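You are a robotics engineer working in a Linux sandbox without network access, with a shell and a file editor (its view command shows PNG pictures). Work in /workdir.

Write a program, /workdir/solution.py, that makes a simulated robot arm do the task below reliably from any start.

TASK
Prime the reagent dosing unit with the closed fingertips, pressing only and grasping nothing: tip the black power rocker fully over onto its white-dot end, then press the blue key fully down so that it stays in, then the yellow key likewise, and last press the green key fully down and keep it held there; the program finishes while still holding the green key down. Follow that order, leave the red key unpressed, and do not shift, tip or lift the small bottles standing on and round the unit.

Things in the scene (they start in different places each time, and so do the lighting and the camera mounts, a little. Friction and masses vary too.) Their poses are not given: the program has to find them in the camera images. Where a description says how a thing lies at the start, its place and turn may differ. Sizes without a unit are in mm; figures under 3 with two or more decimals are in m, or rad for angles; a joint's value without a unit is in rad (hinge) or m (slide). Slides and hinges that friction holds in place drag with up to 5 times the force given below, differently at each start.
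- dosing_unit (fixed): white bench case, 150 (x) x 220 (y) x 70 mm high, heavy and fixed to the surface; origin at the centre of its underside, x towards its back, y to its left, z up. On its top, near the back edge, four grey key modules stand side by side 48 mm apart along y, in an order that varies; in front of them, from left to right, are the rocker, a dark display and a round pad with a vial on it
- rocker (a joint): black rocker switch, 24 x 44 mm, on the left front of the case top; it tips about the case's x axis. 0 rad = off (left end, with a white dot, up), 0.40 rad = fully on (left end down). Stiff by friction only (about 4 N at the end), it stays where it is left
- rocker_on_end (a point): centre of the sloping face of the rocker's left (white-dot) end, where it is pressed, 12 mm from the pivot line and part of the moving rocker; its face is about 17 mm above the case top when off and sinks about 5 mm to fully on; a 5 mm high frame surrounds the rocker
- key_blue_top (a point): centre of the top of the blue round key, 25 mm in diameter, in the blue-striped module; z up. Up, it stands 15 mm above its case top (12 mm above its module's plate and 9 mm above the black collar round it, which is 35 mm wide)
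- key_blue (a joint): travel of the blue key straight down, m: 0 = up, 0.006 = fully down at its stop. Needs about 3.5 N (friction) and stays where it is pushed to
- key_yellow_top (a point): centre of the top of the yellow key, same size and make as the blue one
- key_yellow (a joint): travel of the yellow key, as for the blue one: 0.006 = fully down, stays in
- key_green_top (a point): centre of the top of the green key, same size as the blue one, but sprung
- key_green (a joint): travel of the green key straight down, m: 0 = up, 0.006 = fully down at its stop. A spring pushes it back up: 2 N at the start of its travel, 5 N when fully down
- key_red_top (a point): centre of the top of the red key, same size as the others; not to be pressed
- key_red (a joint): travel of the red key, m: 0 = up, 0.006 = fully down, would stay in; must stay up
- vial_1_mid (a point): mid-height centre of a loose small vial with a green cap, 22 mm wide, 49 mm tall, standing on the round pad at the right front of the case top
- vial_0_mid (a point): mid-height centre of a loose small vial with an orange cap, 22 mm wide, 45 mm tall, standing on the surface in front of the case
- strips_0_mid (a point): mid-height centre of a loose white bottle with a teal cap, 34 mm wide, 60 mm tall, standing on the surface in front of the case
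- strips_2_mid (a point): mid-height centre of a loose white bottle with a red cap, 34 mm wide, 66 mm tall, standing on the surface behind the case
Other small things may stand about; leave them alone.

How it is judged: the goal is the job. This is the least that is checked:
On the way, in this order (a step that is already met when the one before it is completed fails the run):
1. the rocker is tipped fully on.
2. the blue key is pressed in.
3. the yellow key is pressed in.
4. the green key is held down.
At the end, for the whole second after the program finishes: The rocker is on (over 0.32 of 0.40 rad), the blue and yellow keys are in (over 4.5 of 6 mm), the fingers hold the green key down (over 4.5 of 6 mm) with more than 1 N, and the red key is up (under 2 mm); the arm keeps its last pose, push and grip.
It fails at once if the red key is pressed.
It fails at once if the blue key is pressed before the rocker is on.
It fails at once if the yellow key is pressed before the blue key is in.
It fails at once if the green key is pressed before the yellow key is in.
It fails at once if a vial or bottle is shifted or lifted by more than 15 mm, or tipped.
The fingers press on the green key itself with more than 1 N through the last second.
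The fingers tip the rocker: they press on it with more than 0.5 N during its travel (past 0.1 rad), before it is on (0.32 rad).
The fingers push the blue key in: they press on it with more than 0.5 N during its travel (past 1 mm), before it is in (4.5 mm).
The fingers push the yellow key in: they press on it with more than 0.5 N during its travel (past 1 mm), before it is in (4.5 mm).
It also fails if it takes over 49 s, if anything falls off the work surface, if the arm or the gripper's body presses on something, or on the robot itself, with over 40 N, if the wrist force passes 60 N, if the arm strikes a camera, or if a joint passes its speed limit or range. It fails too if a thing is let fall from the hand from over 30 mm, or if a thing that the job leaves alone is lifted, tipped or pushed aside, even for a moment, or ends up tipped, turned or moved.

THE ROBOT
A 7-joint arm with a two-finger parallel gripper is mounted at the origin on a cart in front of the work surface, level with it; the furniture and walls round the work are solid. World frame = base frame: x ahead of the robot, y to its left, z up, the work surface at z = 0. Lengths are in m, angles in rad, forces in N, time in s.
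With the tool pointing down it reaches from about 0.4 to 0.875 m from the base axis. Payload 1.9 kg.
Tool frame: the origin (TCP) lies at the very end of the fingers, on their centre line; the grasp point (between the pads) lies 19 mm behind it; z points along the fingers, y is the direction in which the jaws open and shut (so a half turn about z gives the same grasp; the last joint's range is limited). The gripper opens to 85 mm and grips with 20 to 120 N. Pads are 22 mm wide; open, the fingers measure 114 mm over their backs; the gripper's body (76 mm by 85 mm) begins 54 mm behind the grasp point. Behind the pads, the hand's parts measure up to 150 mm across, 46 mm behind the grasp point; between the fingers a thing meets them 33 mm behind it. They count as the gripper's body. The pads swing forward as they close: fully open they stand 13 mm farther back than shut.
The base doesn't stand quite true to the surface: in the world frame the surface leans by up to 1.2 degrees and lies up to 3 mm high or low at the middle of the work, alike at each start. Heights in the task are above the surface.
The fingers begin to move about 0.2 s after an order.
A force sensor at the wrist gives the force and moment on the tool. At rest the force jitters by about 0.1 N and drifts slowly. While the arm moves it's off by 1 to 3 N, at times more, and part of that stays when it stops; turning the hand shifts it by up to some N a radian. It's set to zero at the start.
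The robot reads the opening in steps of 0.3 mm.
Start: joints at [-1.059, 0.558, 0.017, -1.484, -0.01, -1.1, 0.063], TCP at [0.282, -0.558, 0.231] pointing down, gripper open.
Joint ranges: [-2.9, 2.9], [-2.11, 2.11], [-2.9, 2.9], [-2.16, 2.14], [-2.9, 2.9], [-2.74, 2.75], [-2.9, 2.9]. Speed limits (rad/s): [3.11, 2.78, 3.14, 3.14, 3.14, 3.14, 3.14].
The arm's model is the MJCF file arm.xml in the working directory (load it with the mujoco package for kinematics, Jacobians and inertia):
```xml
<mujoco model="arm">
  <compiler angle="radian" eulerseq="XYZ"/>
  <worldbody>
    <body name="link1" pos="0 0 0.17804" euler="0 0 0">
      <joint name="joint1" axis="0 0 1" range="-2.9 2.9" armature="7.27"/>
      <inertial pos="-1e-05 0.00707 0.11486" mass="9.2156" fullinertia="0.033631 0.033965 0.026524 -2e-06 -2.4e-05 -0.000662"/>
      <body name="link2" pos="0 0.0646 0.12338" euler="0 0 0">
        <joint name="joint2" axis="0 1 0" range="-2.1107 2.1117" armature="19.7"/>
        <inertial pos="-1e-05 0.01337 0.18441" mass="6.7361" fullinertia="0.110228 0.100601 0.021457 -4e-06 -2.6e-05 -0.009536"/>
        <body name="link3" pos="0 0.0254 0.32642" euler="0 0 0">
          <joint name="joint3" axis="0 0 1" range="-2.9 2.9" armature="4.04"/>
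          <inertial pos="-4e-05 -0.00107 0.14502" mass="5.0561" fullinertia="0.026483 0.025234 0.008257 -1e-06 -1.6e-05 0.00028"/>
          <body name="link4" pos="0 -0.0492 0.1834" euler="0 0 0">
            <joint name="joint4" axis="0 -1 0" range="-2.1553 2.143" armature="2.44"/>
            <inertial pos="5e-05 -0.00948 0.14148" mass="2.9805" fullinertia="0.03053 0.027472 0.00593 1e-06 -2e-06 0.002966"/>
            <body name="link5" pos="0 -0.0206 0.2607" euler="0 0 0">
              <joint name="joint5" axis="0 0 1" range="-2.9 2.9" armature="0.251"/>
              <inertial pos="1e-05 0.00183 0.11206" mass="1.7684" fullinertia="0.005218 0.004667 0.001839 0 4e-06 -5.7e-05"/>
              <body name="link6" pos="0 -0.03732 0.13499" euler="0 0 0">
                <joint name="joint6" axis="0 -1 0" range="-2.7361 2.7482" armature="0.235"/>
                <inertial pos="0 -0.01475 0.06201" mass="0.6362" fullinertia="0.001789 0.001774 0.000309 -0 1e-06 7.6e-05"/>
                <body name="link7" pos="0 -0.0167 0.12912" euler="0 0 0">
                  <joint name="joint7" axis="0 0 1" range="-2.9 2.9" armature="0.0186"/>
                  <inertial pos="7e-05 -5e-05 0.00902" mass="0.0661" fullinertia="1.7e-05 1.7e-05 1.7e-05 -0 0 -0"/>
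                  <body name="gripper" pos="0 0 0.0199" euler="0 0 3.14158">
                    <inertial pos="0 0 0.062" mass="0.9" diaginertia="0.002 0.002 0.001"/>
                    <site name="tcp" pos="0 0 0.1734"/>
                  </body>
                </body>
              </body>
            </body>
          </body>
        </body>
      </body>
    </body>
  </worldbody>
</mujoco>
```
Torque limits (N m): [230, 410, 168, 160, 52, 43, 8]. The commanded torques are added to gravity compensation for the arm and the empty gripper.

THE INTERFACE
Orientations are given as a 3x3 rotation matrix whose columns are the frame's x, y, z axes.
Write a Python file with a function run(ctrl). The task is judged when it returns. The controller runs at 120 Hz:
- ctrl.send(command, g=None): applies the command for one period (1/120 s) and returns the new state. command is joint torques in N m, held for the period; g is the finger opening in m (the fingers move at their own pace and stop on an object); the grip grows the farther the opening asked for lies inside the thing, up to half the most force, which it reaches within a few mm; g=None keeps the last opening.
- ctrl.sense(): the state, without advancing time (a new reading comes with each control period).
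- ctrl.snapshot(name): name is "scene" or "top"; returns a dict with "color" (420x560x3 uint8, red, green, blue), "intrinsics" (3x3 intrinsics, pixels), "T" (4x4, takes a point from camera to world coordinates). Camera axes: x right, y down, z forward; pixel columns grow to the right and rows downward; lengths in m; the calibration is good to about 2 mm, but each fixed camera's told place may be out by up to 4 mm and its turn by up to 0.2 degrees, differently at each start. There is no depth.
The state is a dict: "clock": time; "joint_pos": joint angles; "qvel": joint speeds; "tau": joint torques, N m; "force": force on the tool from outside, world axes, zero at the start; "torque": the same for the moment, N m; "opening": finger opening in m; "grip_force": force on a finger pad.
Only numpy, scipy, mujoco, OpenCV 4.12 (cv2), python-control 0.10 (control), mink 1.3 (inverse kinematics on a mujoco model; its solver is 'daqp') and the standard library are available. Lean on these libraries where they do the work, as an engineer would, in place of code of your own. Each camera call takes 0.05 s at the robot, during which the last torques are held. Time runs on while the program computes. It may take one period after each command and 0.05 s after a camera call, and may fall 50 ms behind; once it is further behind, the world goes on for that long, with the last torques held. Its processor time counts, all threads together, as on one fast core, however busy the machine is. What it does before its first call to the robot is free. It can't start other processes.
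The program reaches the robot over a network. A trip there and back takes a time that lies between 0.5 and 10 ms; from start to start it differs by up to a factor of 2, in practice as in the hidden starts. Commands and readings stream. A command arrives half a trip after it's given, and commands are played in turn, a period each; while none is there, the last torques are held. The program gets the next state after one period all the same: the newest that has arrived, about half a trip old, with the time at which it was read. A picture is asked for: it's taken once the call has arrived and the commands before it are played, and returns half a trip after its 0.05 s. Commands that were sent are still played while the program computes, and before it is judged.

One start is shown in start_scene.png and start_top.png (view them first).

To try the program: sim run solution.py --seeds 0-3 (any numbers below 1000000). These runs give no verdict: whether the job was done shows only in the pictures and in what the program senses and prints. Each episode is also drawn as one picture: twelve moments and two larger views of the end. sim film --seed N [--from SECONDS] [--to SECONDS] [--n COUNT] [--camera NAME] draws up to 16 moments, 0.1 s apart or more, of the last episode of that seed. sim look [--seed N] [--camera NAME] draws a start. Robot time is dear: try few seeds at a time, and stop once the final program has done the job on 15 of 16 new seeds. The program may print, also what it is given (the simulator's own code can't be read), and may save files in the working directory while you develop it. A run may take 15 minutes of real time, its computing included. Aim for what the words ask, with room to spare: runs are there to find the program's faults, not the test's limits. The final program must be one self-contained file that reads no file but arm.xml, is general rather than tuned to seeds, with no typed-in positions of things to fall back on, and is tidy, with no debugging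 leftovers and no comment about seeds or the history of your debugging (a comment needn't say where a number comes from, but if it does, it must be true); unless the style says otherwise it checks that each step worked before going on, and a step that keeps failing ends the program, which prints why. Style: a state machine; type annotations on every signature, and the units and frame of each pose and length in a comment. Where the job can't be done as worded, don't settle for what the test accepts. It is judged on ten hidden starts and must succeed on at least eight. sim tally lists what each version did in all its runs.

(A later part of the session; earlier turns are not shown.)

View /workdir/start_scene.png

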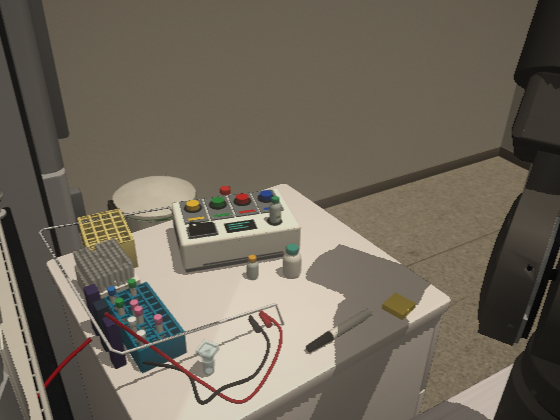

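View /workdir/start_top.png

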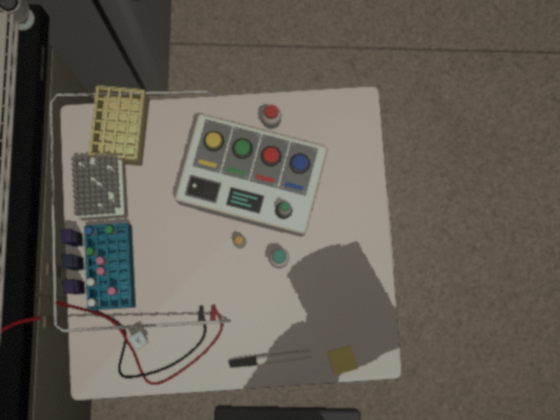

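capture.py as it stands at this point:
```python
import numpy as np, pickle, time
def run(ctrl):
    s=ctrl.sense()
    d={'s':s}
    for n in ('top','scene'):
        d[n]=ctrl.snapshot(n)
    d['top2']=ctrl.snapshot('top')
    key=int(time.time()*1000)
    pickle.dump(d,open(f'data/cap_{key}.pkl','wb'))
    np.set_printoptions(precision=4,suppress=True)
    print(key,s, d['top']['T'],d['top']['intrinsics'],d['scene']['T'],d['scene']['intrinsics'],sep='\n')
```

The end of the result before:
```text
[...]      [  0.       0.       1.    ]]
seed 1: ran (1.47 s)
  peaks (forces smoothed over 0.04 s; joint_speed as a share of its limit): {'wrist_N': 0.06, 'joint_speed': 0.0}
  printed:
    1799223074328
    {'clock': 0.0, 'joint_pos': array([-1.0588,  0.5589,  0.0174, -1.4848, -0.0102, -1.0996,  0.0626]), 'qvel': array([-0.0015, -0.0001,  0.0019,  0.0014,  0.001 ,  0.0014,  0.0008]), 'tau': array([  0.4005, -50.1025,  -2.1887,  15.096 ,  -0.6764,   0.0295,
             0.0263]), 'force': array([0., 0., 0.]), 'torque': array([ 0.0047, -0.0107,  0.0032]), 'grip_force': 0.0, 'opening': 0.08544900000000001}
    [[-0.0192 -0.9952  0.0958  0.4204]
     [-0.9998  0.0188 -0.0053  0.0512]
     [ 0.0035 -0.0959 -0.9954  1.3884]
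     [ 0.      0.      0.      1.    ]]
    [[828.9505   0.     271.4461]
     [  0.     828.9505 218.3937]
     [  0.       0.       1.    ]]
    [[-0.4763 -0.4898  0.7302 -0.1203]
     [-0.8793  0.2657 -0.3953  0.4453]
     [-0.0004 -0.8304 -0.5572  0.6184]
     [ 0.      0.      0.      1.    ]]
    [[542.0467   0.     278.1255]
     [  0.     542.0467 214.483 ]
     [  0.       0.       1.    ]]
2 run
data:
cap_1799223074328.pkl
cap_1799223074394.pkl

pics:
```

```bash
cd /workdir; sim run capture.py --seeds 2-11 | grep -E "^seed"; ls data pics; cat > view.py <<'E'
import pickle,glob,cv2,numpy as np
fs=sorted(glob.glob('data/cap_*.pkl'))
for n in ('top','scene'):
    ims=[pickle.load(open(f,'rb'))[n]['color'][:,:,::-1] for f in fs[:12]]
    cv2.imwrite(f'pics/all_{n}.png',np.vstack([np.hstack(ims[i:i+3]) for i in range(0,12,3)]))
E
python view.py; sim tally
```

View /workdir/pics/all_top.png

View /workdir/pics/all_scene.png

```text
seed 2: ran (1.47 s)
seed 3: ran (1.47 s)
seed 4: ran (1.47 s)
seed 5: ran (1.47 s)
seed 6: ran (1.46 s)
seed 7: ran (1.47 s)
seed 8: ran (1.47 s)
seed 9: ran (1.47 s)
seed 10: ran (1.47 s)
seed 11: ran (1.47 s)
data:
cap_1799223074328.pkl
cap_1799223074394.pkl
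cap_1799223089676.pkl
cap_1799223089795.pkl
cap_1799223090227.pkl
cap_1799223090259.pkl
cap_1799223094040.pkl
cap_1799223094397.pkl
cap_1799223094875.pkl
cap_1799223095039.pkl
cap_1799223097461.pkl
cap_1799223097916.pkl

pics:
version 1, capture.py: 12 runs, on seeds 0-11; peak wrist force 0 N, highest fall 0 mm, largest shift of a thing to be left alone 0 mm
The program as it stands hasn't run.
```

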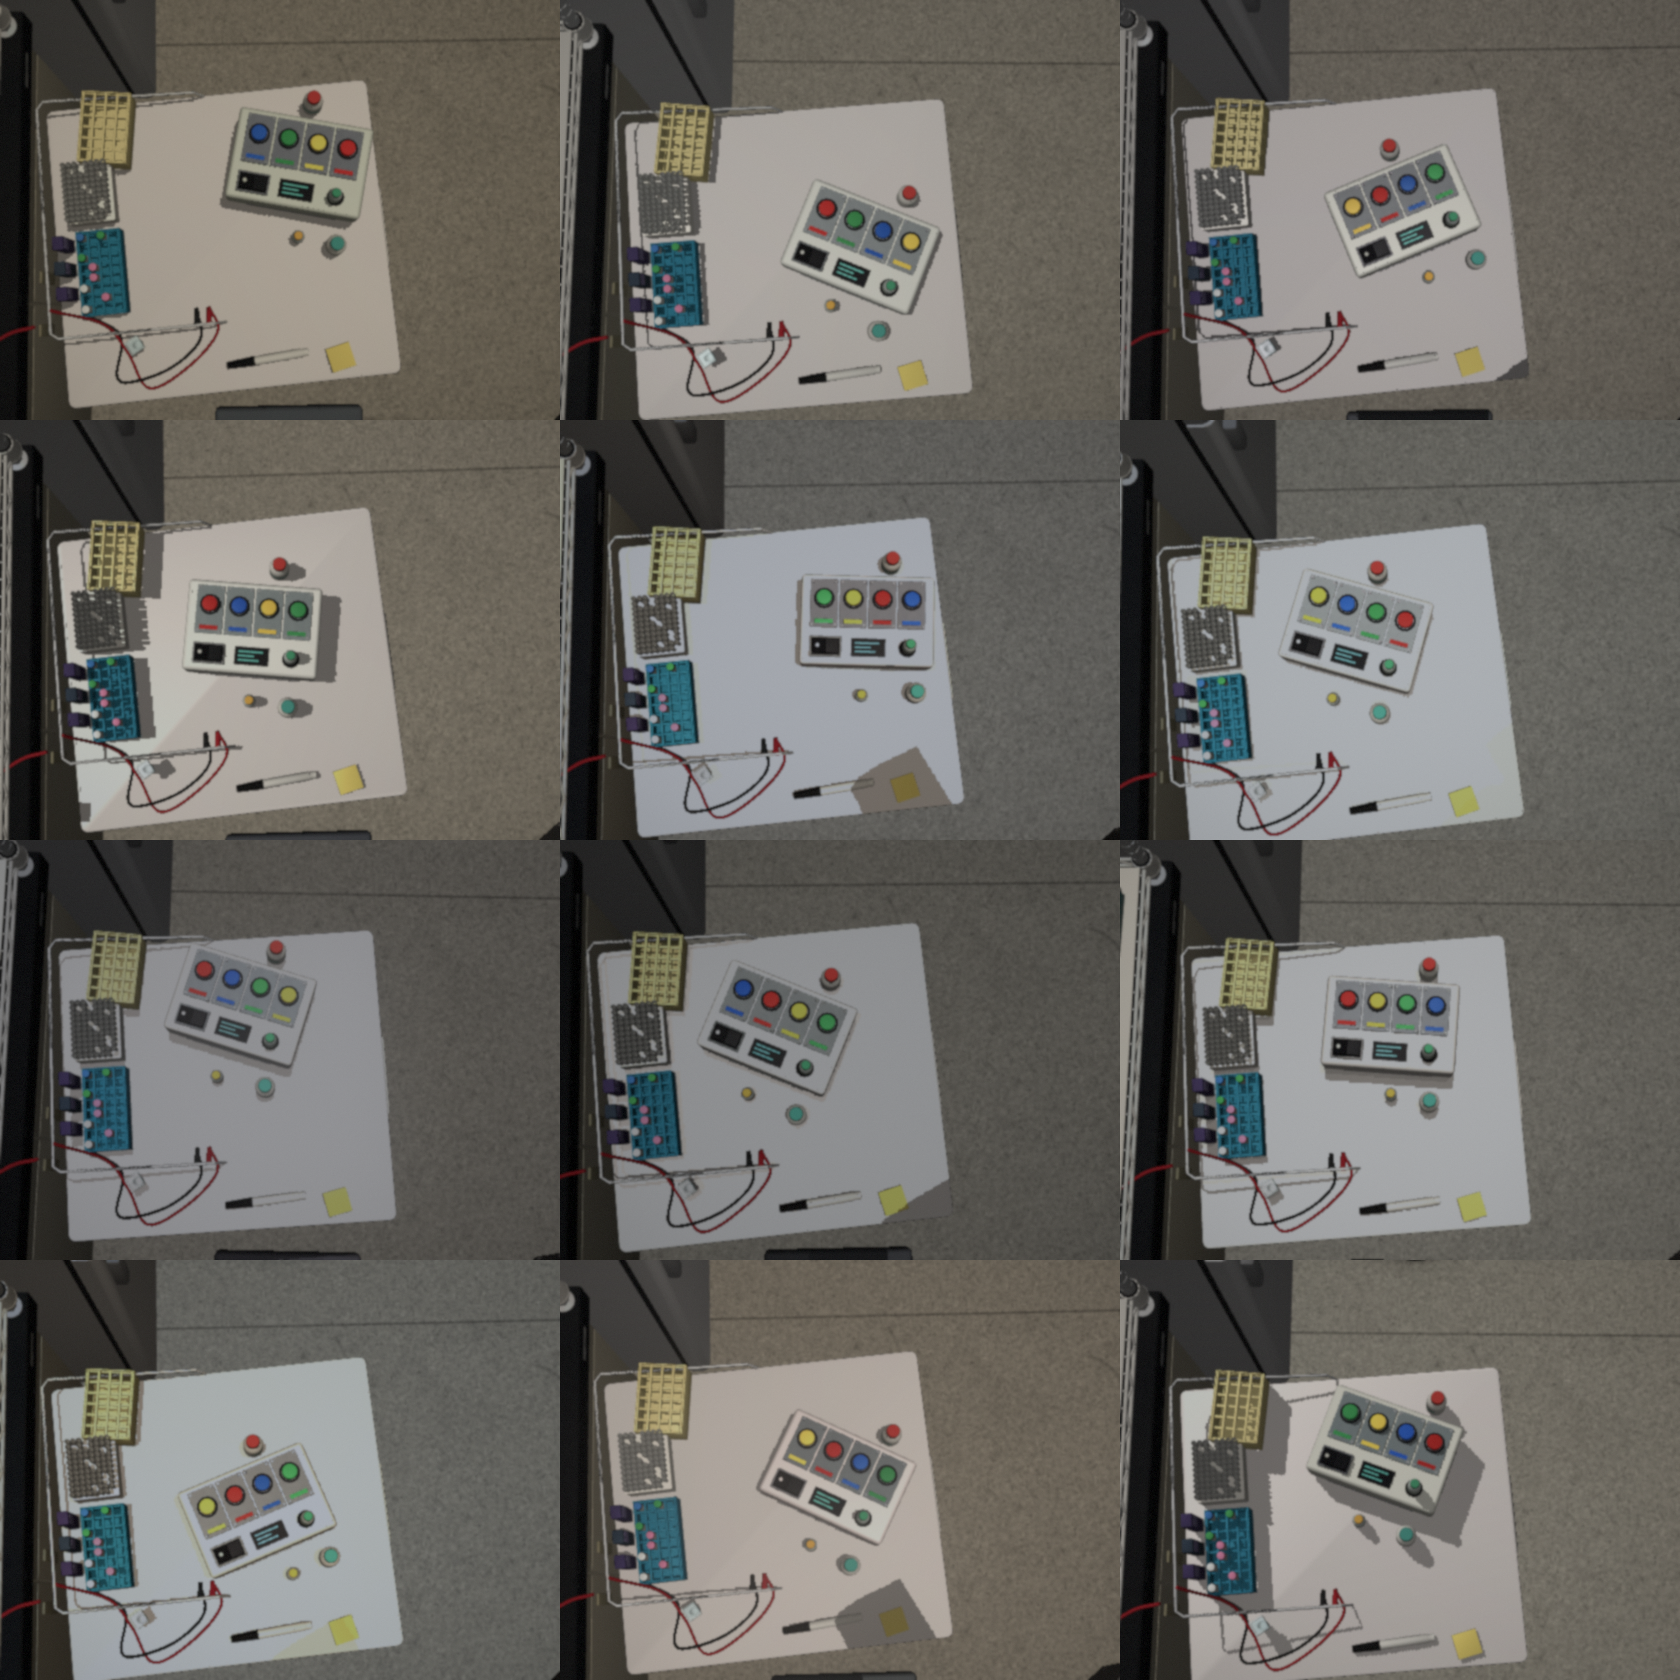

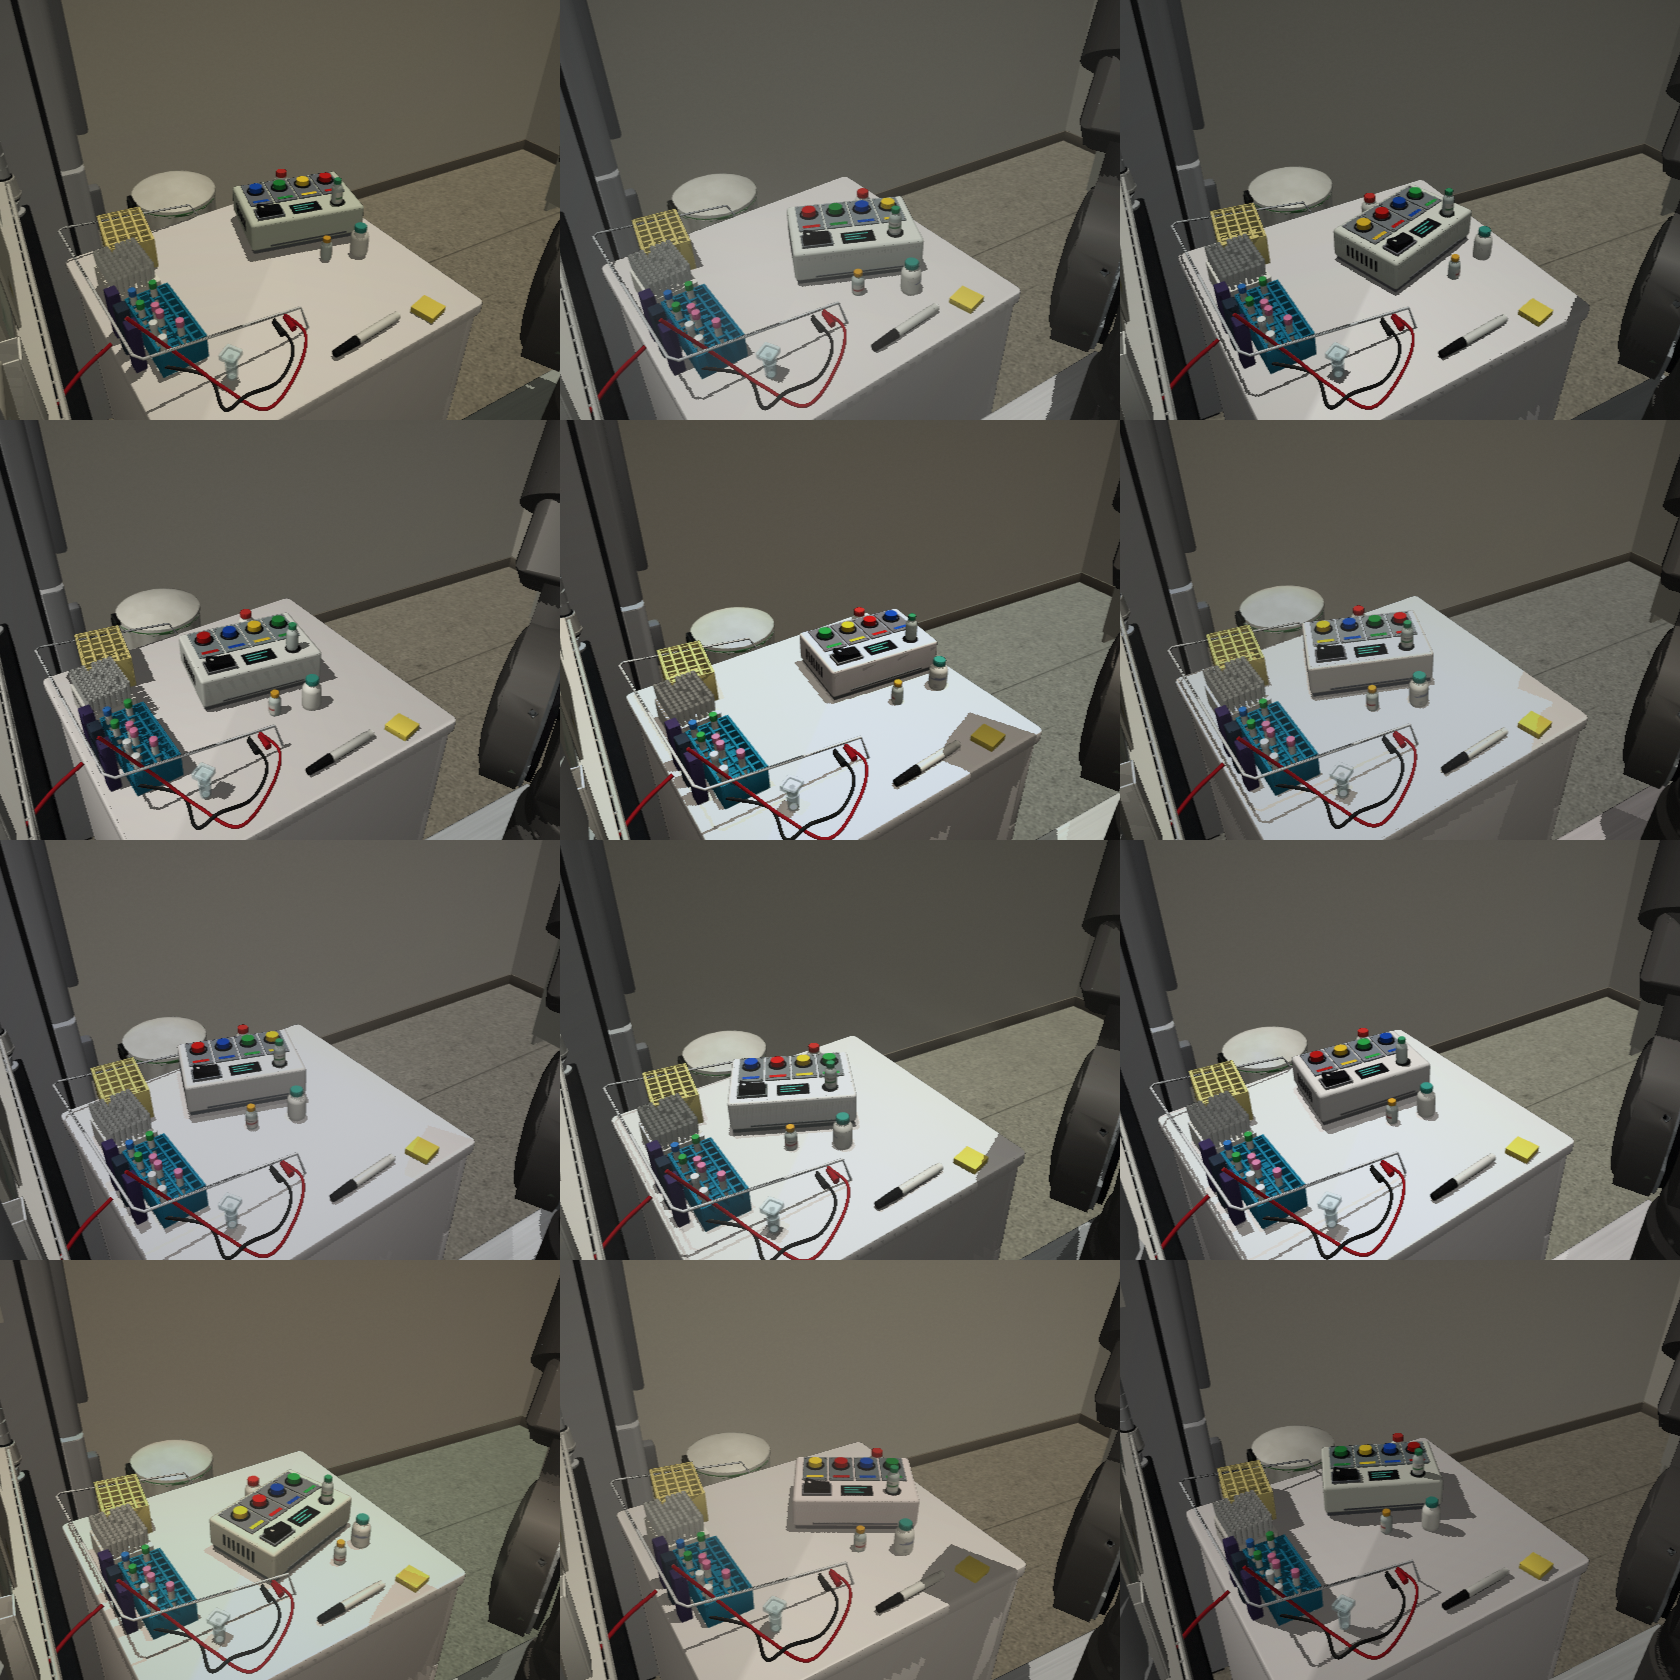

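```bash
cd /workdir; cat > v1.py <<'E'
import pickle,glob,cv2,numpy as np, itertools
fs=sorted(glob.glob('data/cap_*.pkl'))
def back(s,uv,z):
    d=s['T'][:3,:3]@np.linalg.solve(s['intrinsics'],[uv[0],uv[1],1]);o=s['T'][:3,3];return o+d*(z-o[2])/d[2]
def proj(s,P):
    c=(P-s['T'][:3,3])@s['T'][:3,:3];p=c@s['intrinsics'].T;return p[...,:2]/p[...,2:]
H={'red':(0,10),'yellow':(27,10),'green':(66,14),'blue':(111,10)}
def blobs(s):
    hsv=cv2.cvtColor(s['color'],cv2.COLOR_RGB2HSV).astype(int);out={}
    for n,(h,w) in H.items():
        m=((abs((hsv[...,0]-h+90)%180-90)<=w)&(hsv[...,1]>85)&(hsv[...,2]>45)).astype(np.uint8)
        k,l,st,c=cv2.connectedComponentsWithStats(m)
        out[n]=[(back(s,c[i],.085),st[i,4]) for i in range(1,k) if 90<st[i,4]<400]
    return out
tiles=[]
for f in fs:
    d=pickle.load(open(f,'rb'));s=d['top'];b=blobs(s);best=None
    for cmb in itertools.product(*b.values()):
        P=np.array([c[0] for c in cmb]);o=np.argsort(P[:,1]);Q=P[o];c=Q.mean(0);y=np.array([-1.5,-.5,.5,1.5])*.048
        e=y@(Q-c);e/=np.linalg.norm(e);r=np.abs(Q-c-y[:,None]*e).max()
        if best is None or r<best[0]:best=(r,c,e,[x[1] for x in cmb],np.linalg.norm(Q[3]-Q[0]))
    r,c,ey,a,L=best;ex=np.array([ey[1],-ey[0],0]);print(round(r,4),c.round(4),np.degrees(np.arctan2(ex[1],ex[0])).round(1),a,L.round(4))
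    X,Y=np.meshgrid(np.arange(.05,-.13,-.0004),np.arange(.12,-.12,-.0004),indexing='ij')
    P=c+X[...,None]*ex+Y[...,None]*ey
    row=[]
    for n in('top','scene'):
        uv=proj(d[n],P).astype(np.float32);im=cv2.remap(d[n]['color'],uv[...,0],uv[...,1],cv2.INTER_CUBIC)[:,:,::-1].copy()
        for y in(-1.5,-.5,.5,1.5):cv2.circle(im,(int(300-y*120),125),31,(255,255,255),1)
        row.append(im)
    tiles.append(np.hstack(row))
cv2.imwrite('pics/rect.png',np.vstack([tiles[i] for i in(0,2,6,10)]))
E
python v1.py
```

View /workdir/pics/rect.png

```text
0.0002 [ 0.6708 -0.0085  0.085 ] -11.1 [np.int32(243), np.int32(250), np.int32(214), np.int32(228)] 0.1436
0.0003 [0.5674 0.0051 0.085 ] -21.6 [np.int32(240), np.int32(243), np.int32(215), np.int32(229)] 0.1436
0.0002 [0.6065 0.0483 0.085 ] 22.0 [np.int32(220), np.int32(222), np.int32(200), np.int32(216)] 0.1443
0.0002 [0.6139 0.0787 0.085 ] -6.0 [np.int32(228), np.int32(238), np.int32(211), np.int32(227)] 0.1441
0.0002 [ 0.6335 -0.0118  0.085 ] -2.6 [np.int32(228), np.int32(219), np.int32(203), np.int32(216)] 0.1436
0.0005 [0.6339 0.0874 0.085 ] -17.5 [np.int32(219), np.int32(216), np.int32(205), np.int32(219)] 0.1433
0.0001 [0.681  0.0867 0.085 ] -15.9 [np.int32(205), np.int32(192), np.int32(182), np.int32(203)] 0.1441
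0.0001 [0.6409 0.1015 0.085 ] -23.0 [np.int32(236), np.int32(224), np.int32(216), np.int32(234)] 0.1439
0.0002 [0.6606 0.0668 0.085 ] -3.7 [np.int32(216), np.int32(219), np.int32(207), np.int32(220)] 0.1437
0.0002 [0.5551 0.08   0.085 ] 21.8 [np.int32(236), np.int32(233), np.int32(205), np.int32(209)] 0.1443
0.0001 [0.5979 0.0045 0.085 ] -26.4 [np.int32(214), np.int32(222), np.int32(176), np.int32(201)] 0.1437
0.0002 [0.6633 0.0536 0.085 ] -19.5 [np.int32(232), np.int32(236), np.int32(215), np.int32(240)] 0.1436
```

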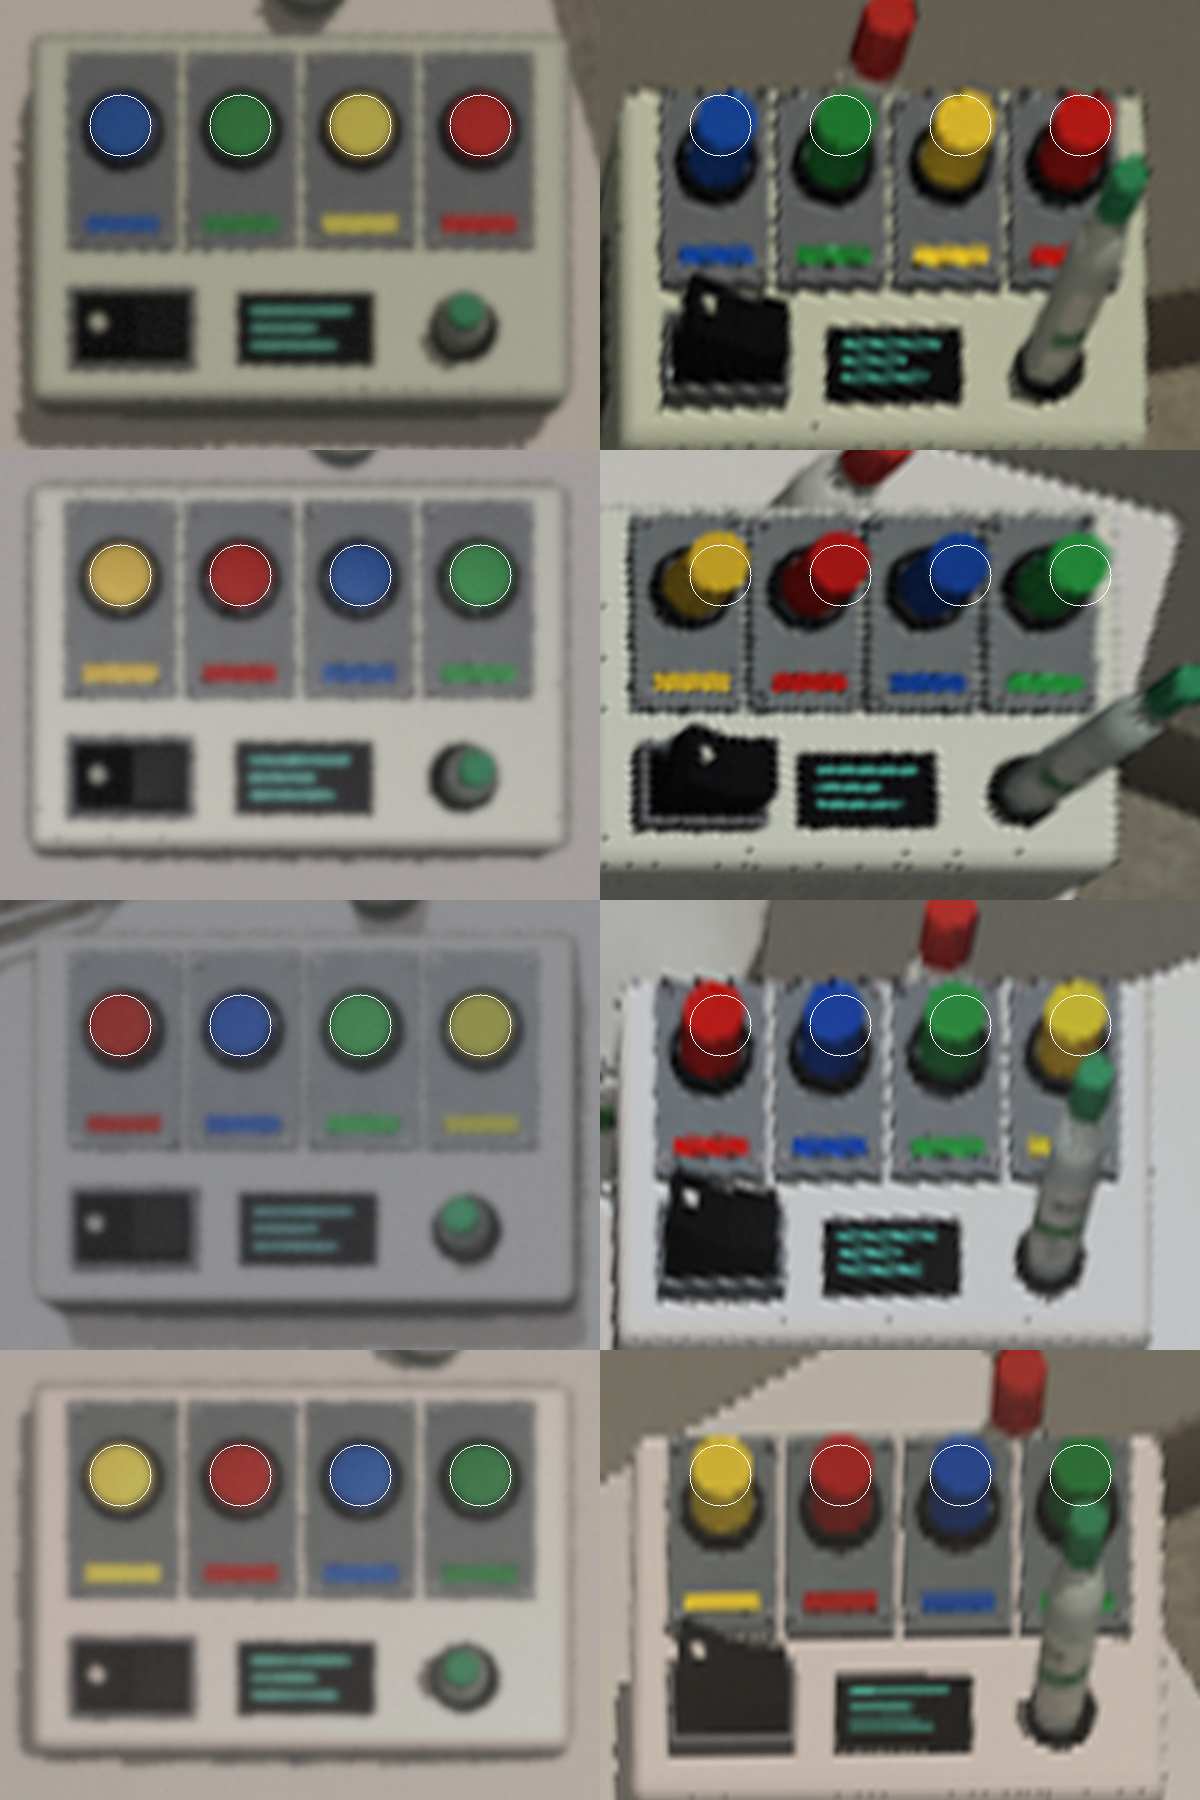

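```bash
cd /workdir; cat > v2.py <<'E'
exec(open('v1.py').read().split('tiles=[]')[0])
import mujoco
d=pickle.load(open(fs[2],'rb'))
a=cv2.resize(d['top']['color'][60:380,20:260,::-1],None,fx=3,fy=3,interpolation=cv2.INTER_CUBIC)
b=cv2.resize(d['scene']['color'][100:420,30:330,::-1],None,fx=3,fy=3,interpolation=cv2.INTER_CUBIC)
cv2.imwrite('pics/rail.png',np.hstack([a,b]))
m=mujoco.MjModel.from_xml_path('arm.xml');D=mujoco.MjData(m);D.qpos[:]=d['s']['joint_pos'];mujoco.mj_forward(m,D);print(D.site_xpos,D.site_xmat.reshape(3,3).round(3))
print(np.abs(d['top']['color'].astype(int)-d['top2']['color']).std())
E
python v2.py
```

View /workdir/pics/rail.png

```text
[[ 0.28227824 -0.55725069  0.23041428]] [[ 0.452 -0.892 -0.001]
 [-0.892 -0.452  0.001]
 [-0.002 -0.    -1.   ]]
0.9776776920222713
```

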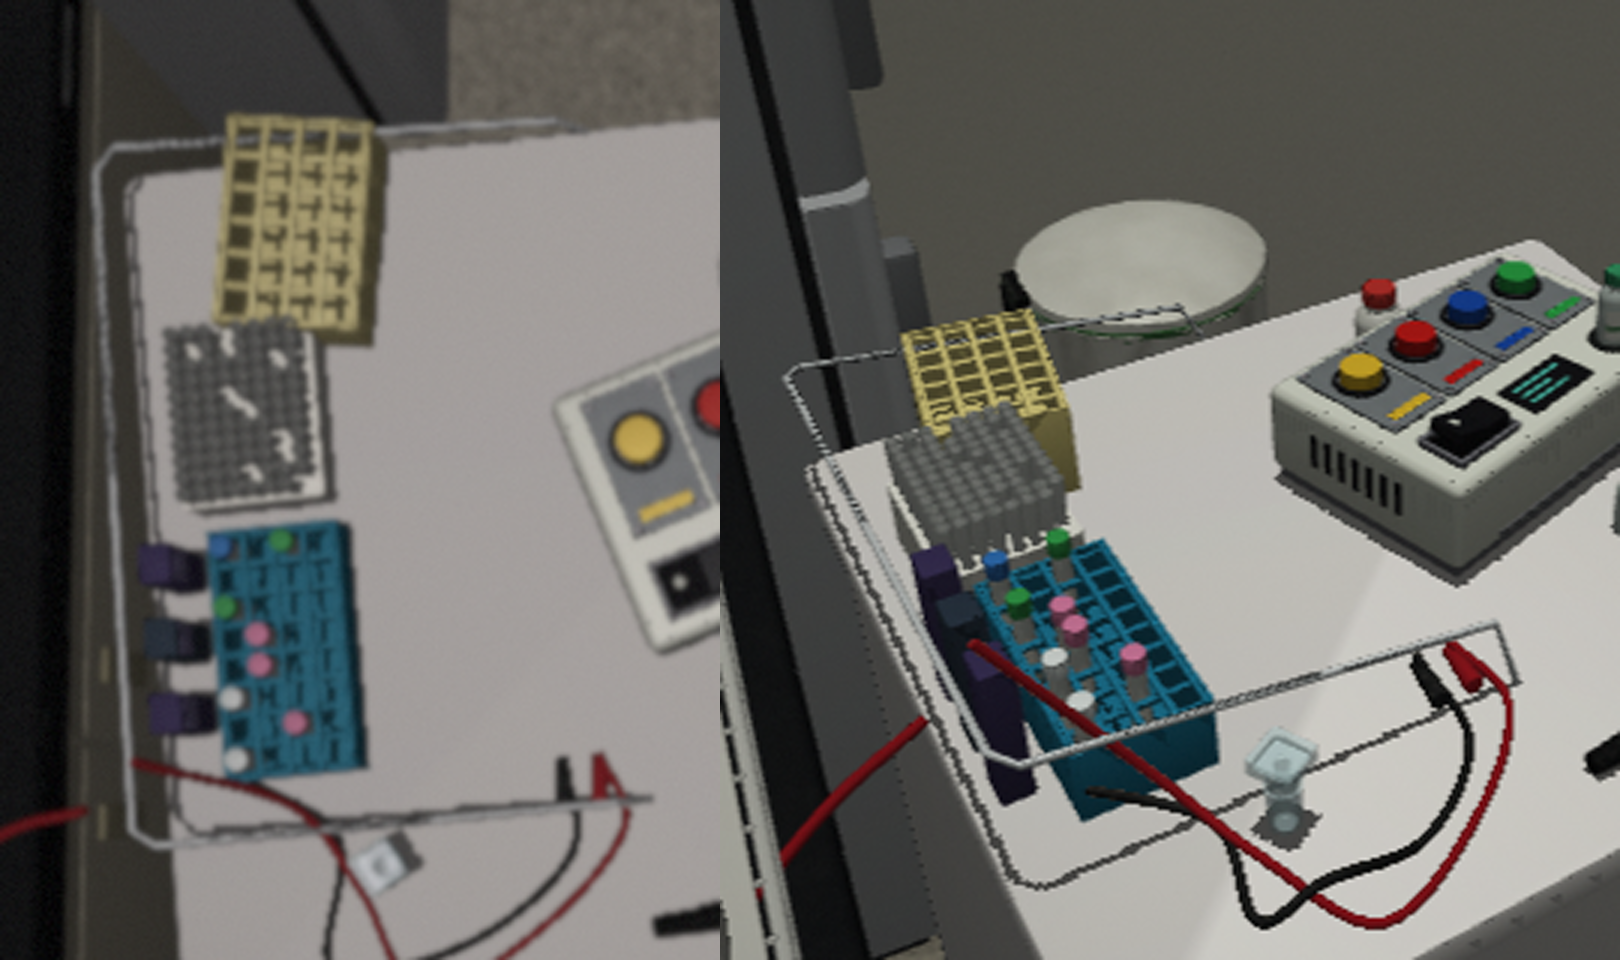

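```bash
cd /workdir; cat > solution.py <<'E'
"""Prime the dosing unit: rocker on, blue key in, yellow key in, green key held down.

The controls are found in the camera images and their heights by touch. Each is
pushed straight down with the shut fingertips, with more force than it can drag.
The rocker and the keys that stay in are then touched again to check that they did.

Units: m, rad, N, s. World frame: the robot's base, z up. Panel frame: origin in
the middle of the row of key tops, x to the unit's back, y to its left, z up.
"""
from __future__ import annotations

import itertools
from dataclasses import dataclass
from enum import Enum, auto
from typing import Any, Callable

import cv2
import mujoco
import numpy as np
from scipy.spatial.transform import Rotation

Array = np.ndarray
Snapshot = dict[str, Array]

DT = 1 / 120                  # s, control period
UP = np.array([0., 0., 1.])   # world frame
MAX_TRIES = 3                 # of any one step

# The unit
KEY_TOP = 0.085               # m above the surface
DOT_TOP = 0.087               # m above the surface, the rocker's white dot when off
KEY_RADIUS = 0.0125           # m
KEY_SLOTS = 0.048 * np.array([-1.5, -0.5, 0.5, 1.5])   # m, panel y
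LEFT_FRONT = ((-0.115, -0.045), (0.030, 0.110))        # m, panel x and y ranges searched for the dot
KEY_HUES = {"red": (0, 12), "yellow": (28, 14), "green": (66, 18), "blue": (111, 14)}  # OpenCV hue, half width

# Motion and pressing
TRANSIT = 0.055               # m above a control: clears the vial on the case
HOVER = 0.016                 # m above a control as seen, where feeling for it begins
REACH = 0.018                 # m below a control as seen, where feeling for it is given up
BACK_OFF = 0.005              # m, lift before touching a pressed control again
ROCKER_OUTSET = 0.002         # m, panel y from the dot: keeps the fingertips off the rocker's other half
TOUCH_SPEED = 0.008           # m/s
TOUCH_FORCE = 1.5             # N
FORCE_RATE = 25.0             # N/s
LATCH_FORCE = 26.0            # N: the keys drag with up to 17.5 N, the rocker with up to 20 N
HOLD_FORCE = 14.0             # N: the green key's spring gives 5 N at the stop
FORCE_LIMIT = 38.0            # N at the wrist, at which the program gives up
MIN_TRAVEL = 0.005            # m, world z: least travel that counts as fully pressed


class StepFailed(Exception):
    """A step did not work, and may be tried again."""


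class Unsafe(Exception):
    """The arm met something it should not have; the program must end."""


# ---------------------------------------------------------------- vision

@dataclass
class Panel:
    """Where the unit's controls are."""
    axes: Array                # 3x3, the panel's axes in the world frame
    points: dict[str, Array]   # m, world frame: the key tops by colour, and "rocker"


def project(shot: Snapshot, points: Array) -> Array:
    """Pixels (column, row) of points (m, world frame)."""
    seen = (points - shot["T"][:3, 3]) @ shot["T"][:3, :3] @ shot["intrinsics"].T
    return seen[..., :2] / seen[..., 2:]


def unproject(shot: Snapshot, pixel: Array, height: float) -> Array:
    """The point (m, world frame) seen at a pixel, given its height (m, world z)."""
    eye = shot["T"][:3, 3]
    ray = shot["T"][:3, :3] @ np.linalg.solve(shot["intrinsics"], np.append(pixel, 1.0))
    return eye + ray * (height - eye[2]) / ray[2]


def key_blobs(shot: Snapshot, colour: str, saturation: int) -> list[Array]:
    """Centres (m, world frame, at key height) of the patches of a colour that are about a key's size."""
    hsv = cv2.cvtColor(shot["color"], cv2.COLOR_RGB2HSV).astype(np.int16)
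    hue, width = KEY_HUES[colour]
    mask = (np.abs((hsv[..., 0] - hue + 90) % 180 - 90) <= width) & (hsv[..., 1] > saturation) & (hsv[..., 2] > 25)
    _, _, stats, centres = cv2.connectedComponentsWithStats(mask.astype(np.uint8))
    blobs = []
    for area, pixel in zip(stats[1:, cv2.CC_STAT_AREA], centres[1:]):
        if area > 40:
            point = unproject(shot, pixel, KEY_TOP)
            radius = KEY_RADIUS * shot["intrinsics"][0, 0] / np.linalg.norm(point - shot["T"][:3, 3])  # pixels
            if 0.55 < area / (np.pi * radius ** 2) < 1.8:
                blobs.append(point)
    return blobs


def find_keys(top: Snapshot, saturation: int) -> tuple[dict[str, Array], Array]:
    """The key tops (m, world frame) by colour, and the unit vector along their row (world frame)."""
    best_misfit, best = 0.003, None   # m
    for choice in itertools.product(*(key_blobs(top, colour, saturation) for colour in KEY_HUES)):
        row = np.array(sorted(choice, key=lambda point: point[1]))
        row -= row.mean(axis=0)
        along = KEY_SLOTS @ row
        along /= np.linalg.norm(along)
        misfit = np.abs(row - np.outer(KEY_SLOTS, along)).max()
        if misfit < best_misfit:
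            best_misfit, best = misfit, (dict(zip(KEY_HUES, choice)), along)
    if best is None:
        raise StepFailed("no row of four coloured keys in the top view")
    return best


def find_dot(top: Snapshot, origin: Array, axes: Array) -> Array:
    """The rocker's white dot (m, world frame), given the panel's origin (m) and axes in the world frame."""
    cell = 0.0005   # m
    x, y = np.meshgrid(*(np.arange(*span, cell) for span in LEFT_FRONT), indexing="ij")
    grid = origin + np.stack([x, y, np.full_like(x, DOT_TOP - KEY_TOP)], axis=-1) @ axes.T
    grey = cv2.cvtColor(top["color"], cv2.COLOR_RGB2GRAY).astype(np.float32)
    patch = cv2.remap(grey, project(top, grid).astype(np.float32), None, cv2.INTER_LINEAR)
    patch = cv2.GaussianBlur(patch, (0, 0), 0.001 / cell)
    radius = round(0.006 / cell)   # a ring that lies on the black face, round the dot
    ring = cv2.circle(np.zeros((2 * radius + 1,) * 2, np.uint8), (radius, radius), radius, 1)
    contrast = patch - cv2.dilate(patch, ring)
    if contrast.max() < 0.15 * np.percentile(patch, 90):
        raise StepFailed("no white dot on the left front of the unit")
    return grid[contrast > 0.7 * contrast.max()].mean(axis=0)


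def scene_correction(scene: Snapshot, keys: dict[str, Array], saturation: int) -> Array:
    """Shift (m, world frame) that averages the two cameras' errors across the scene camera's line of sight."""
    across = np.cross(UP, np.mean(list(keys.values()), axis=0) - scene["T"][:3, 3])
    across /= np.linalg.norm(across)
    gaps = [(blob - key) @ across for colour, key in keys.items()
            for blob in key_blobs(scene, colour, saturation) if np.linalg.norm(blob - key) < 0.02]
    return 0.5 * np.median(gaps) * across if len(gaps) >= 3 else np.zeros(3)


def find_panel(top: Snapshot, scene: Snapshot, saturation: int) -> Panel:
    """Locate the controls; saturation (0-255) is the least that counts as a key's colour."""
    keys, left = find_keys(top, saturation)
    axes = np.column_stack([np.cross(left, UP), left, UP])
    dot = find_dot(top, np.mean(list(keys.values()), axis=0), axes)
    shift = scene_correction(scene, keys, saturation)
    points = {**keys, "rocker": dot + ROCKER_OUTSET * left}
    return Panel(axes, {name: point + shift for name, point in points.items()})


# ---------------------------------------------------------------- arm

class Arm:
    """Operational-space control of the TCP; the vertical can be given over to a push."""

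    KP, KD, KI = 260.0, 28.0, 900.0   # 1/s^2, 1/s, 1/s^3
    FORCE_GAIN = 4.0                  # 1/s

    def __init__(self, ctrl: Any) -> None:
        self.model = mujoco.MjModel.from_xml_path("arm.xml")
        self.model.opt.gravity[:] = 0   # the robot compensates gravity itself
        self.data = mujoco.MjData(self.model)
        self.ctrl = ctrl
        self.state = ctrl.sense()
        self.posture = np.array(self.state["joint_pos"])   # rad
        self.jacobian = np.zeros((6, 7))
        self.inertia = np.zeros((7, 7))
        self.update_model()
        self.goal = self.position           # m, world frame
        self.goal_axes = self.axes          # world frame
        self.integral = np.zeros(7)         # N m
        self.opening: float | None = None   # m
        self.force = np.zeros(3)            # N, world frame, smoothed
        self.force_zero = 0.0               # N, world z: the reading out of contact
        self.push = 0.0                     # N, commanded downward

    @property
    def position(self) -> Array:
        """The TCP (m, world frame)."""
        return self.data.site("tcp").xpos.copy()

    @property
    def axes(self) -> Array:
        """The tool's axes (world frame)."""
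        return self.data.site("tcp").xmat.reshape(3, 3).copy()

    @property
    def load(self) -> float:
        """Upward contact force on the fingers (N)."""
        return float(self.force[2] - self.force_zero)

    def update_model(self) -> None:
        self.data.qpos[:], self.data.qvel[:] = self.state["joint_pos"], self.state["qvel"]
        mujoco.mj_forward(self.model, self.data)
        mujoco.mj_jacSite(self.model, self.data, self.jacobian[:3], self.jacobian[3:], self.data.site("tcp").id)
        for column, unit in zip(self.inertia, np.eye(7)):
            mujoco.mj_mulM(self.model, self.data, column, unit)

    def step(self, twist: Array | float = 0.0, accel: Array | float = 0.0, pushing: bool = False) -> None:
        """One period towards the goal, which moves with twist (m/s, rad/s) and accel (their rates), world frame."""
        if pushing:
            self.goal[2] = self.position[2]
        error = np.append(self.goal - self.position, Rotation.from_matrix(self.goal_axes @ self.axes.T).as_rotvec())
        inverse = np.linalg.pinv(self.jacobian)
        null = np.eye(7) - inverse @ self.jacobian
        speed = self.data.qvel
        wanted = inverse @ (accel + self.KP * error + self.KD * (twist - self.jacobian @ speed))
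        elbow = np.zeros(7)
        elbow[2] = self.posture[2] - self.data.qpos[2]
        wanted += null @ (self.KP * elbow - self.KD * speed)
        self.integral += self.inertia @ inverse @ error * self.KI * DT
        torque = self.inertia @ wanted + self.data.qfrc_bias + self.integral - self.push * self.jacobian[2]
        self.state = self.ctrl.send(torque, self.opening)
        self.update_model()
        self.force += 0.4 * (self.state["force"] - self.force)
        if np.linalg.norm(self.force) > FORCE_LIMIT:
            raise Unsafe(f"wrist force of {np.linalg.norm(self.force):.0f} N")

    def wait(self, duration: float) -> None:
        for _ in range(round(duration / DT)):
            self.step()

    def move(self, goal: Array, duration: float, axes: Array | None = None) -> None:
        """Minimum-jerk straight move to goal (m, world frame), turning to axes (world frame) if given."""
        start, start_axes = self.goal.copy(), self.goal_axes
        turn = np.zeros(3) if axes is None else Rotation.from_matrix(axes @ start_axes.T).as_rotvec()
        span = np.append(goal - start, turn)
        for u in np.linspace(0, 1, round(duration / DT) + 1)[1:]:
            done = u ** 3 * (10 - 15 * u + 6 * u ** 2)
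            self.goal = start + done * span[:3]
            self.goal_axes = Rotation.from_rotvec(done * turn).as_matrix() @ start_axes
            self.step(span * 30 * (u * (1 - u)) ** 2 / duration, span * 60 * u * (1 - u) * (1 - 2 * u) / duration ** 2)

    def settle(self) -> None:
        """Wait until the TCP is within 1 mm of its goal."""
        for _ in range(round(1.5 / DT)):
            if np.linalg.norm(self.goal - self.position) < 0.001:
                return
            self.step()
        raise StepFailed(f"the fingertips stay {1000 * np.linalg.norm(self.goal - self.position):.1f} mm off their goal")

    def touch(self, floor: float) -> float:
        """Creep down to a contact and return its height, giving up at floor (both m, world z)."""
        self.wait(0.15)
        self.force_zero = self.force[2]
        while self.load < TOUCH_FORCE:
            if self.goal[2] < floor:
                raise StepFailed("felt nothing under the fingertips")
            if abs(self.load) < 0.5 * TOUCH_FORCE:
                self.force_zero += 0.02 * self.load   # follows the sensor's drift
            self.goal[2] -= TOUCH_SPEED * DT
            self.step(np.append(-TOUCH_SPEED * UP, np.zeros(3)))
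        return float(self.position[2])

    def press(self, force: float) -> None:
        """Push down until the fingers stand still against the given force (N)."""
        heights: list[float] = []   # m, world z, since the force was reached
        window = round(0.25 / DT)
        for _ in range(round(4.0 / DT)):
            self.push += DT * np.clip(self.FORCE_GAIN * (force - self.load), -FORCE_RATE, FORCE_RATE)
            self.step(pushing=True)
            heights = heights + [self.position[2]] if self.load > 0.9 * force else []
            if len(heights) >= window and np.ptp(heights[-window:]) < 0.0002:
                return
        raise StepFailed(f"did not come to rest against {force:.0f} N")

    def release(self) -> None:
        """Ease off any push."""
        if self.push:
            for self.push in np.linspace(self.push, 0.0, round(0.3 / DT)):
                self.step(pushing=True)

    def lift(self, height: float, duration: float) -> None:
        """Ease off and go straight up to height (m, world z)."""
        self.release()
        self.move(np.append(self.goal[:2], height), duration)


# ---------------------------------------------------------------- task

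class State(Enum):
    LOCATE = auto()
    READY = auto()
    APPROACH = auto()
    TOUCH = auto()
    PRESS = auto()
    CHECK = auto()
    HOLD = auto()
    DONE = auto()
    FAILED = auto()


class Priming:
    """LOCATE, READY, then APPROACH, TOUCH, PRESS, CHECK for each control; for the last, HOLD follows TOUCH."""

    def __init__(self, ctrl: Any) -> None:
        self.ctrl = ctrl
        self.arm = Arm(ctrl)
        self.panel: Panel
        self.todo = ["rocker", "blue", "yellow", "green"]
        self.failures = 0                      # of the step in hand
        self.up_height: dict[str, float] = {}  # m, world z: where each control was first felt

    @property
    def target(self) -> Array:
        """The control in hand, as seen (m, world frame)."""
        return self.panel.points[self.todo[0]]

    def locate(self) -> State:
        saturation = (75, 55, 105)[self.failures]
        self.panel = find_panel(self.ctrl.snapshot("top"), self.ctrl.snapshot("scene"), saturation)
        self.failures = 0
        return State.READY

    def ready(self) -> State:
        """Shut the fingers and cross to the unit at the starting height, jaws along the row of keys."""
        self.arm.opening = 0.0
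        axes = self.panel.axes @ np.diag([1.0, -1.0, -1.0])
        self.arm.move(np.append(self.target[:2], self.arm.goal[2]), 2.8, axes)
        if self.arm.state["opening"] > 0.003:
            raise StepFailed("the fingers did not shut")
        self.failures = 0
        return State.APPROACH

    def approach(self) -> State:
        above = self.target + TRANSIT * UP
        if self.arm.goal[2] < above[2]:
            self.arm.lift(above[2], 0.6)
        self.arm.move(above, 1.0)
        self.arm.move(self.target + HOVER * UP, 0.7)
        self.arm.settle()
        return State.TOUCH

    def touch(self) -> State:
        height = self.arm.touch(self.target[2] - REACH)
        if height > self.target[2] + HOVER - 0.002:
            raise StepFailed("felt a force well above the control")
        self.up_height.setdefault(self.todo[0], height)
        return State.PRESS if len(self.todo) > 1 else State.HOLD

    def press(self) -> State:
        self.arm.press(LATCH_FORCE)
        return State.CHECK

    def check(self) -> State:
        """Let go and touch again: the control must have stayed down."""
        bottom = self.arm.position[2]   # m, world z
        self.arm.lift(bottom + BACK_OFF, 0.4)
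        self.require_travel(self.arm.touch(bottom - BACK_OFF))
        self.todo.pop(0)
        self.failures = 0
        return State.APPROACH

    def hold(self) -> State:
        self.arm.press(HOLD_FORCE)
        self.require_travel(self.arm.position[2])
        return State.DONE

    def require_travel(self, height: float) -> None:
        """Fail unless height (m, world z) is a full stroke below where the control was first felt."""
        travel = self.up_height[self.todo[0]] - height
        if travel < MIN_TRAVEL:
            raise StepFailed(f"went down only {1000 * travel:.1f} mm")
        print(f"{self.todo[0]}: down by {1000 * travel:.1f} mm")

    def recover(self, state: State, problem: Exception) -> State:
        """Try a failed step again; a failed press starts afresh from above its control."""
        self.failures += 1
        seeking = state in (State.LOCATE, State.READY)
        print(f"{state.name} ({'unit' if seeking else self.todo[0]}) failed: {problem}")
        if self.failures >= MAX_TRIES or isinstance(problem, Unsafe):
            return State.FAILED
        return state if seeking else State.APPROACH

    def run(self) -> None:
        handlers: dict[State, Callable[[], State]] = {
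            State.LOCATE: self.locate, State.READY: self.ready, State.APPROACH: self.approach,
            State.TOUCH: self.touch, State.PRESS: self.press, State.CHECK: self.check, State.HOLD: self.hold}
        state = State.LOCATE
        while state in handlers:
            try:
                state = handlers[state]()
            except (StepFailed, Unsafe) as problem:
                state = self.recover(state, problem)
        if state is State.DONE:
            print(f"primed; holding the green key with {self.arm.load:.1f} N")
        else:
            print("gave up: the unit is not primed")


def run(ctrl: Any) -> None:
    Priming(ctrl).run()
E
cat > v3.py <<'E'
import pickle,glob,time,numpy as np,solution as S
np.set_printoptions(precision=1,suppress=True)
for f in sorted(glob.glob('data/cap_*.pkl')):
    d=pickle.load(open(f,'rb'));o=[]
    for sat in(75,55,105):
        try:
            t=time.process_time();p=S.find_panel(d['top'],d['scene'],sat);t=time.process_time()-t
            c=np.mean([p.points[k] for k in S.KEY_HUES],0);k,_=S.find_keys(d['top'],sat)
            o+=[(p.points['rocker']-c)@p.axes[:,:2]*1e3,S.scene_correction(d['scene'],k,sat)[:2]*1e3]
        except S.StepFailed as e:o.append(str(e)[:10])
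    print(*o,round(t,3))
d=pickle.load(open(sorted(glob.glob('data/cap_*.pkl'))[2],'rb'))
for a,b in(((20+650/3,60+798/3),(30+(1497-720)/3,100+625/3)),((20+555/3,60+121/3),(30+(1180-720)/3,100+307/3))):
    print(min((np.linalg.norm(S.unproject(d['top'],a,z)-S.unproject(d['scene'],b,z)),tuple((S.unproject(d['top'],a,z)).round(3).tolist())) for z in np.arange(0,.2,.001)))
E
python v3.py
cat > dev.py <<'E'
import sys
src=open('solution.py').read()
src+='''
import pickle,time
_run=run
def run(ctrl):
    P=Priming(ctrl);A=P.arm;L=[];st=A.step
    def step(*a,**k):
        st(*a,**k)
        L.append(np.r_[A.state['clock'],A.position,A.goal,A.state['force'],A.load,A.push,Rotation.from_matrix(A.goal_axes@A.axes.T).as_rotvec(),A.state['opening'],A.state['qvel'],A.state['joint_pos'],A.state['torque']])
    A.step=step
    try: P.run()
    finally:
        key=int(time.time()*1000)
        pickle.dump(dict(L=np.array(L),top=ctrl.snapshot('top'),scene=ctrl.snapshot('scene'),pts=P.panel.points,axes=P.panel.axes,up=P.up_height),open(f'data/log_{key}.pkl','wb'))
        print(key,{k:round(v,4) for k,v in P.up_height.items()})
'''
open('devrun.py','w').write(src)
E
python -c "import matplotlib; print('mpl')"
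```

```text
[-78.9  82.6] [-0.4 -0.7] [-78.7  82.9] [-0.4 -0.6] [-78.9  82.9] [-0.4 -0.7] 0.051
[-79.9  83.6] [-1.4 -2.3] [-79.8  83.4] [-1.4 -2.3] [-79.9  83.9] [-1.3 -2.1] 0.042
[-79.6  83.1] [1.  1.9] [-79.7  83.1] [1.  1.9] [-79.9  83.1] [1.  1.8] 0.027
[-79.4  83.9] [0.2 0.4] [-79.4  83.9] [0.2 0.4] [-79.6  83.9] [0.1 0.2] 0.044
[-79.1  82.4] [1.  1.6] [-79.1  82.4] [1.  1.6] [-79.4  82.4] [1.  1.6] 0.026
[-79.   83.5] [0.6 1.2] [-79.4  83.5] [0.5 1.1] [-79.2  83.5] [0.5 1.1] 0.046
[-79.3  84. ] [0.7 1.4] [-79.2  84. ] [0.7 1.4] [-79.5  84. ] [0.6 1.4] 0.028
[-80.   83.9] [-0.3 -0.8] [-79.8  83.9] [-0.3 -0.8] [-79.9  84. ] [-0.4 -0.9] 0.027
[-78.8  83.5] [-0.5 -1.1] [-78.7  83.3] [-0.6 -1.2] [-78.9  83.4] [-0.6 -1.3] 0.027
[-79.6  83.1] [0.6 1.2] [-79.5  83.2] [0.6 1.2] [-79.9  83.1] [0.7 1.3] 0.028
[-79.7  83.4] [-0.2 -0.3] [-79.5  83.5] [-0.2 -0.3] [-79.6  83.5] [-0.2 -0.4] 0.026
[-78.9  83.9] [0.6 1.2] [-78.5  84. ] [0.6 1.2] [-79.   83.8] [0.6 1.3] 0.027
(np.float64(0.01762285340244097), (0.386, 0.112, 0.043))
(np.float64(0.004013147697310575), (0.767, 0.163, 0.031))
mpl
```

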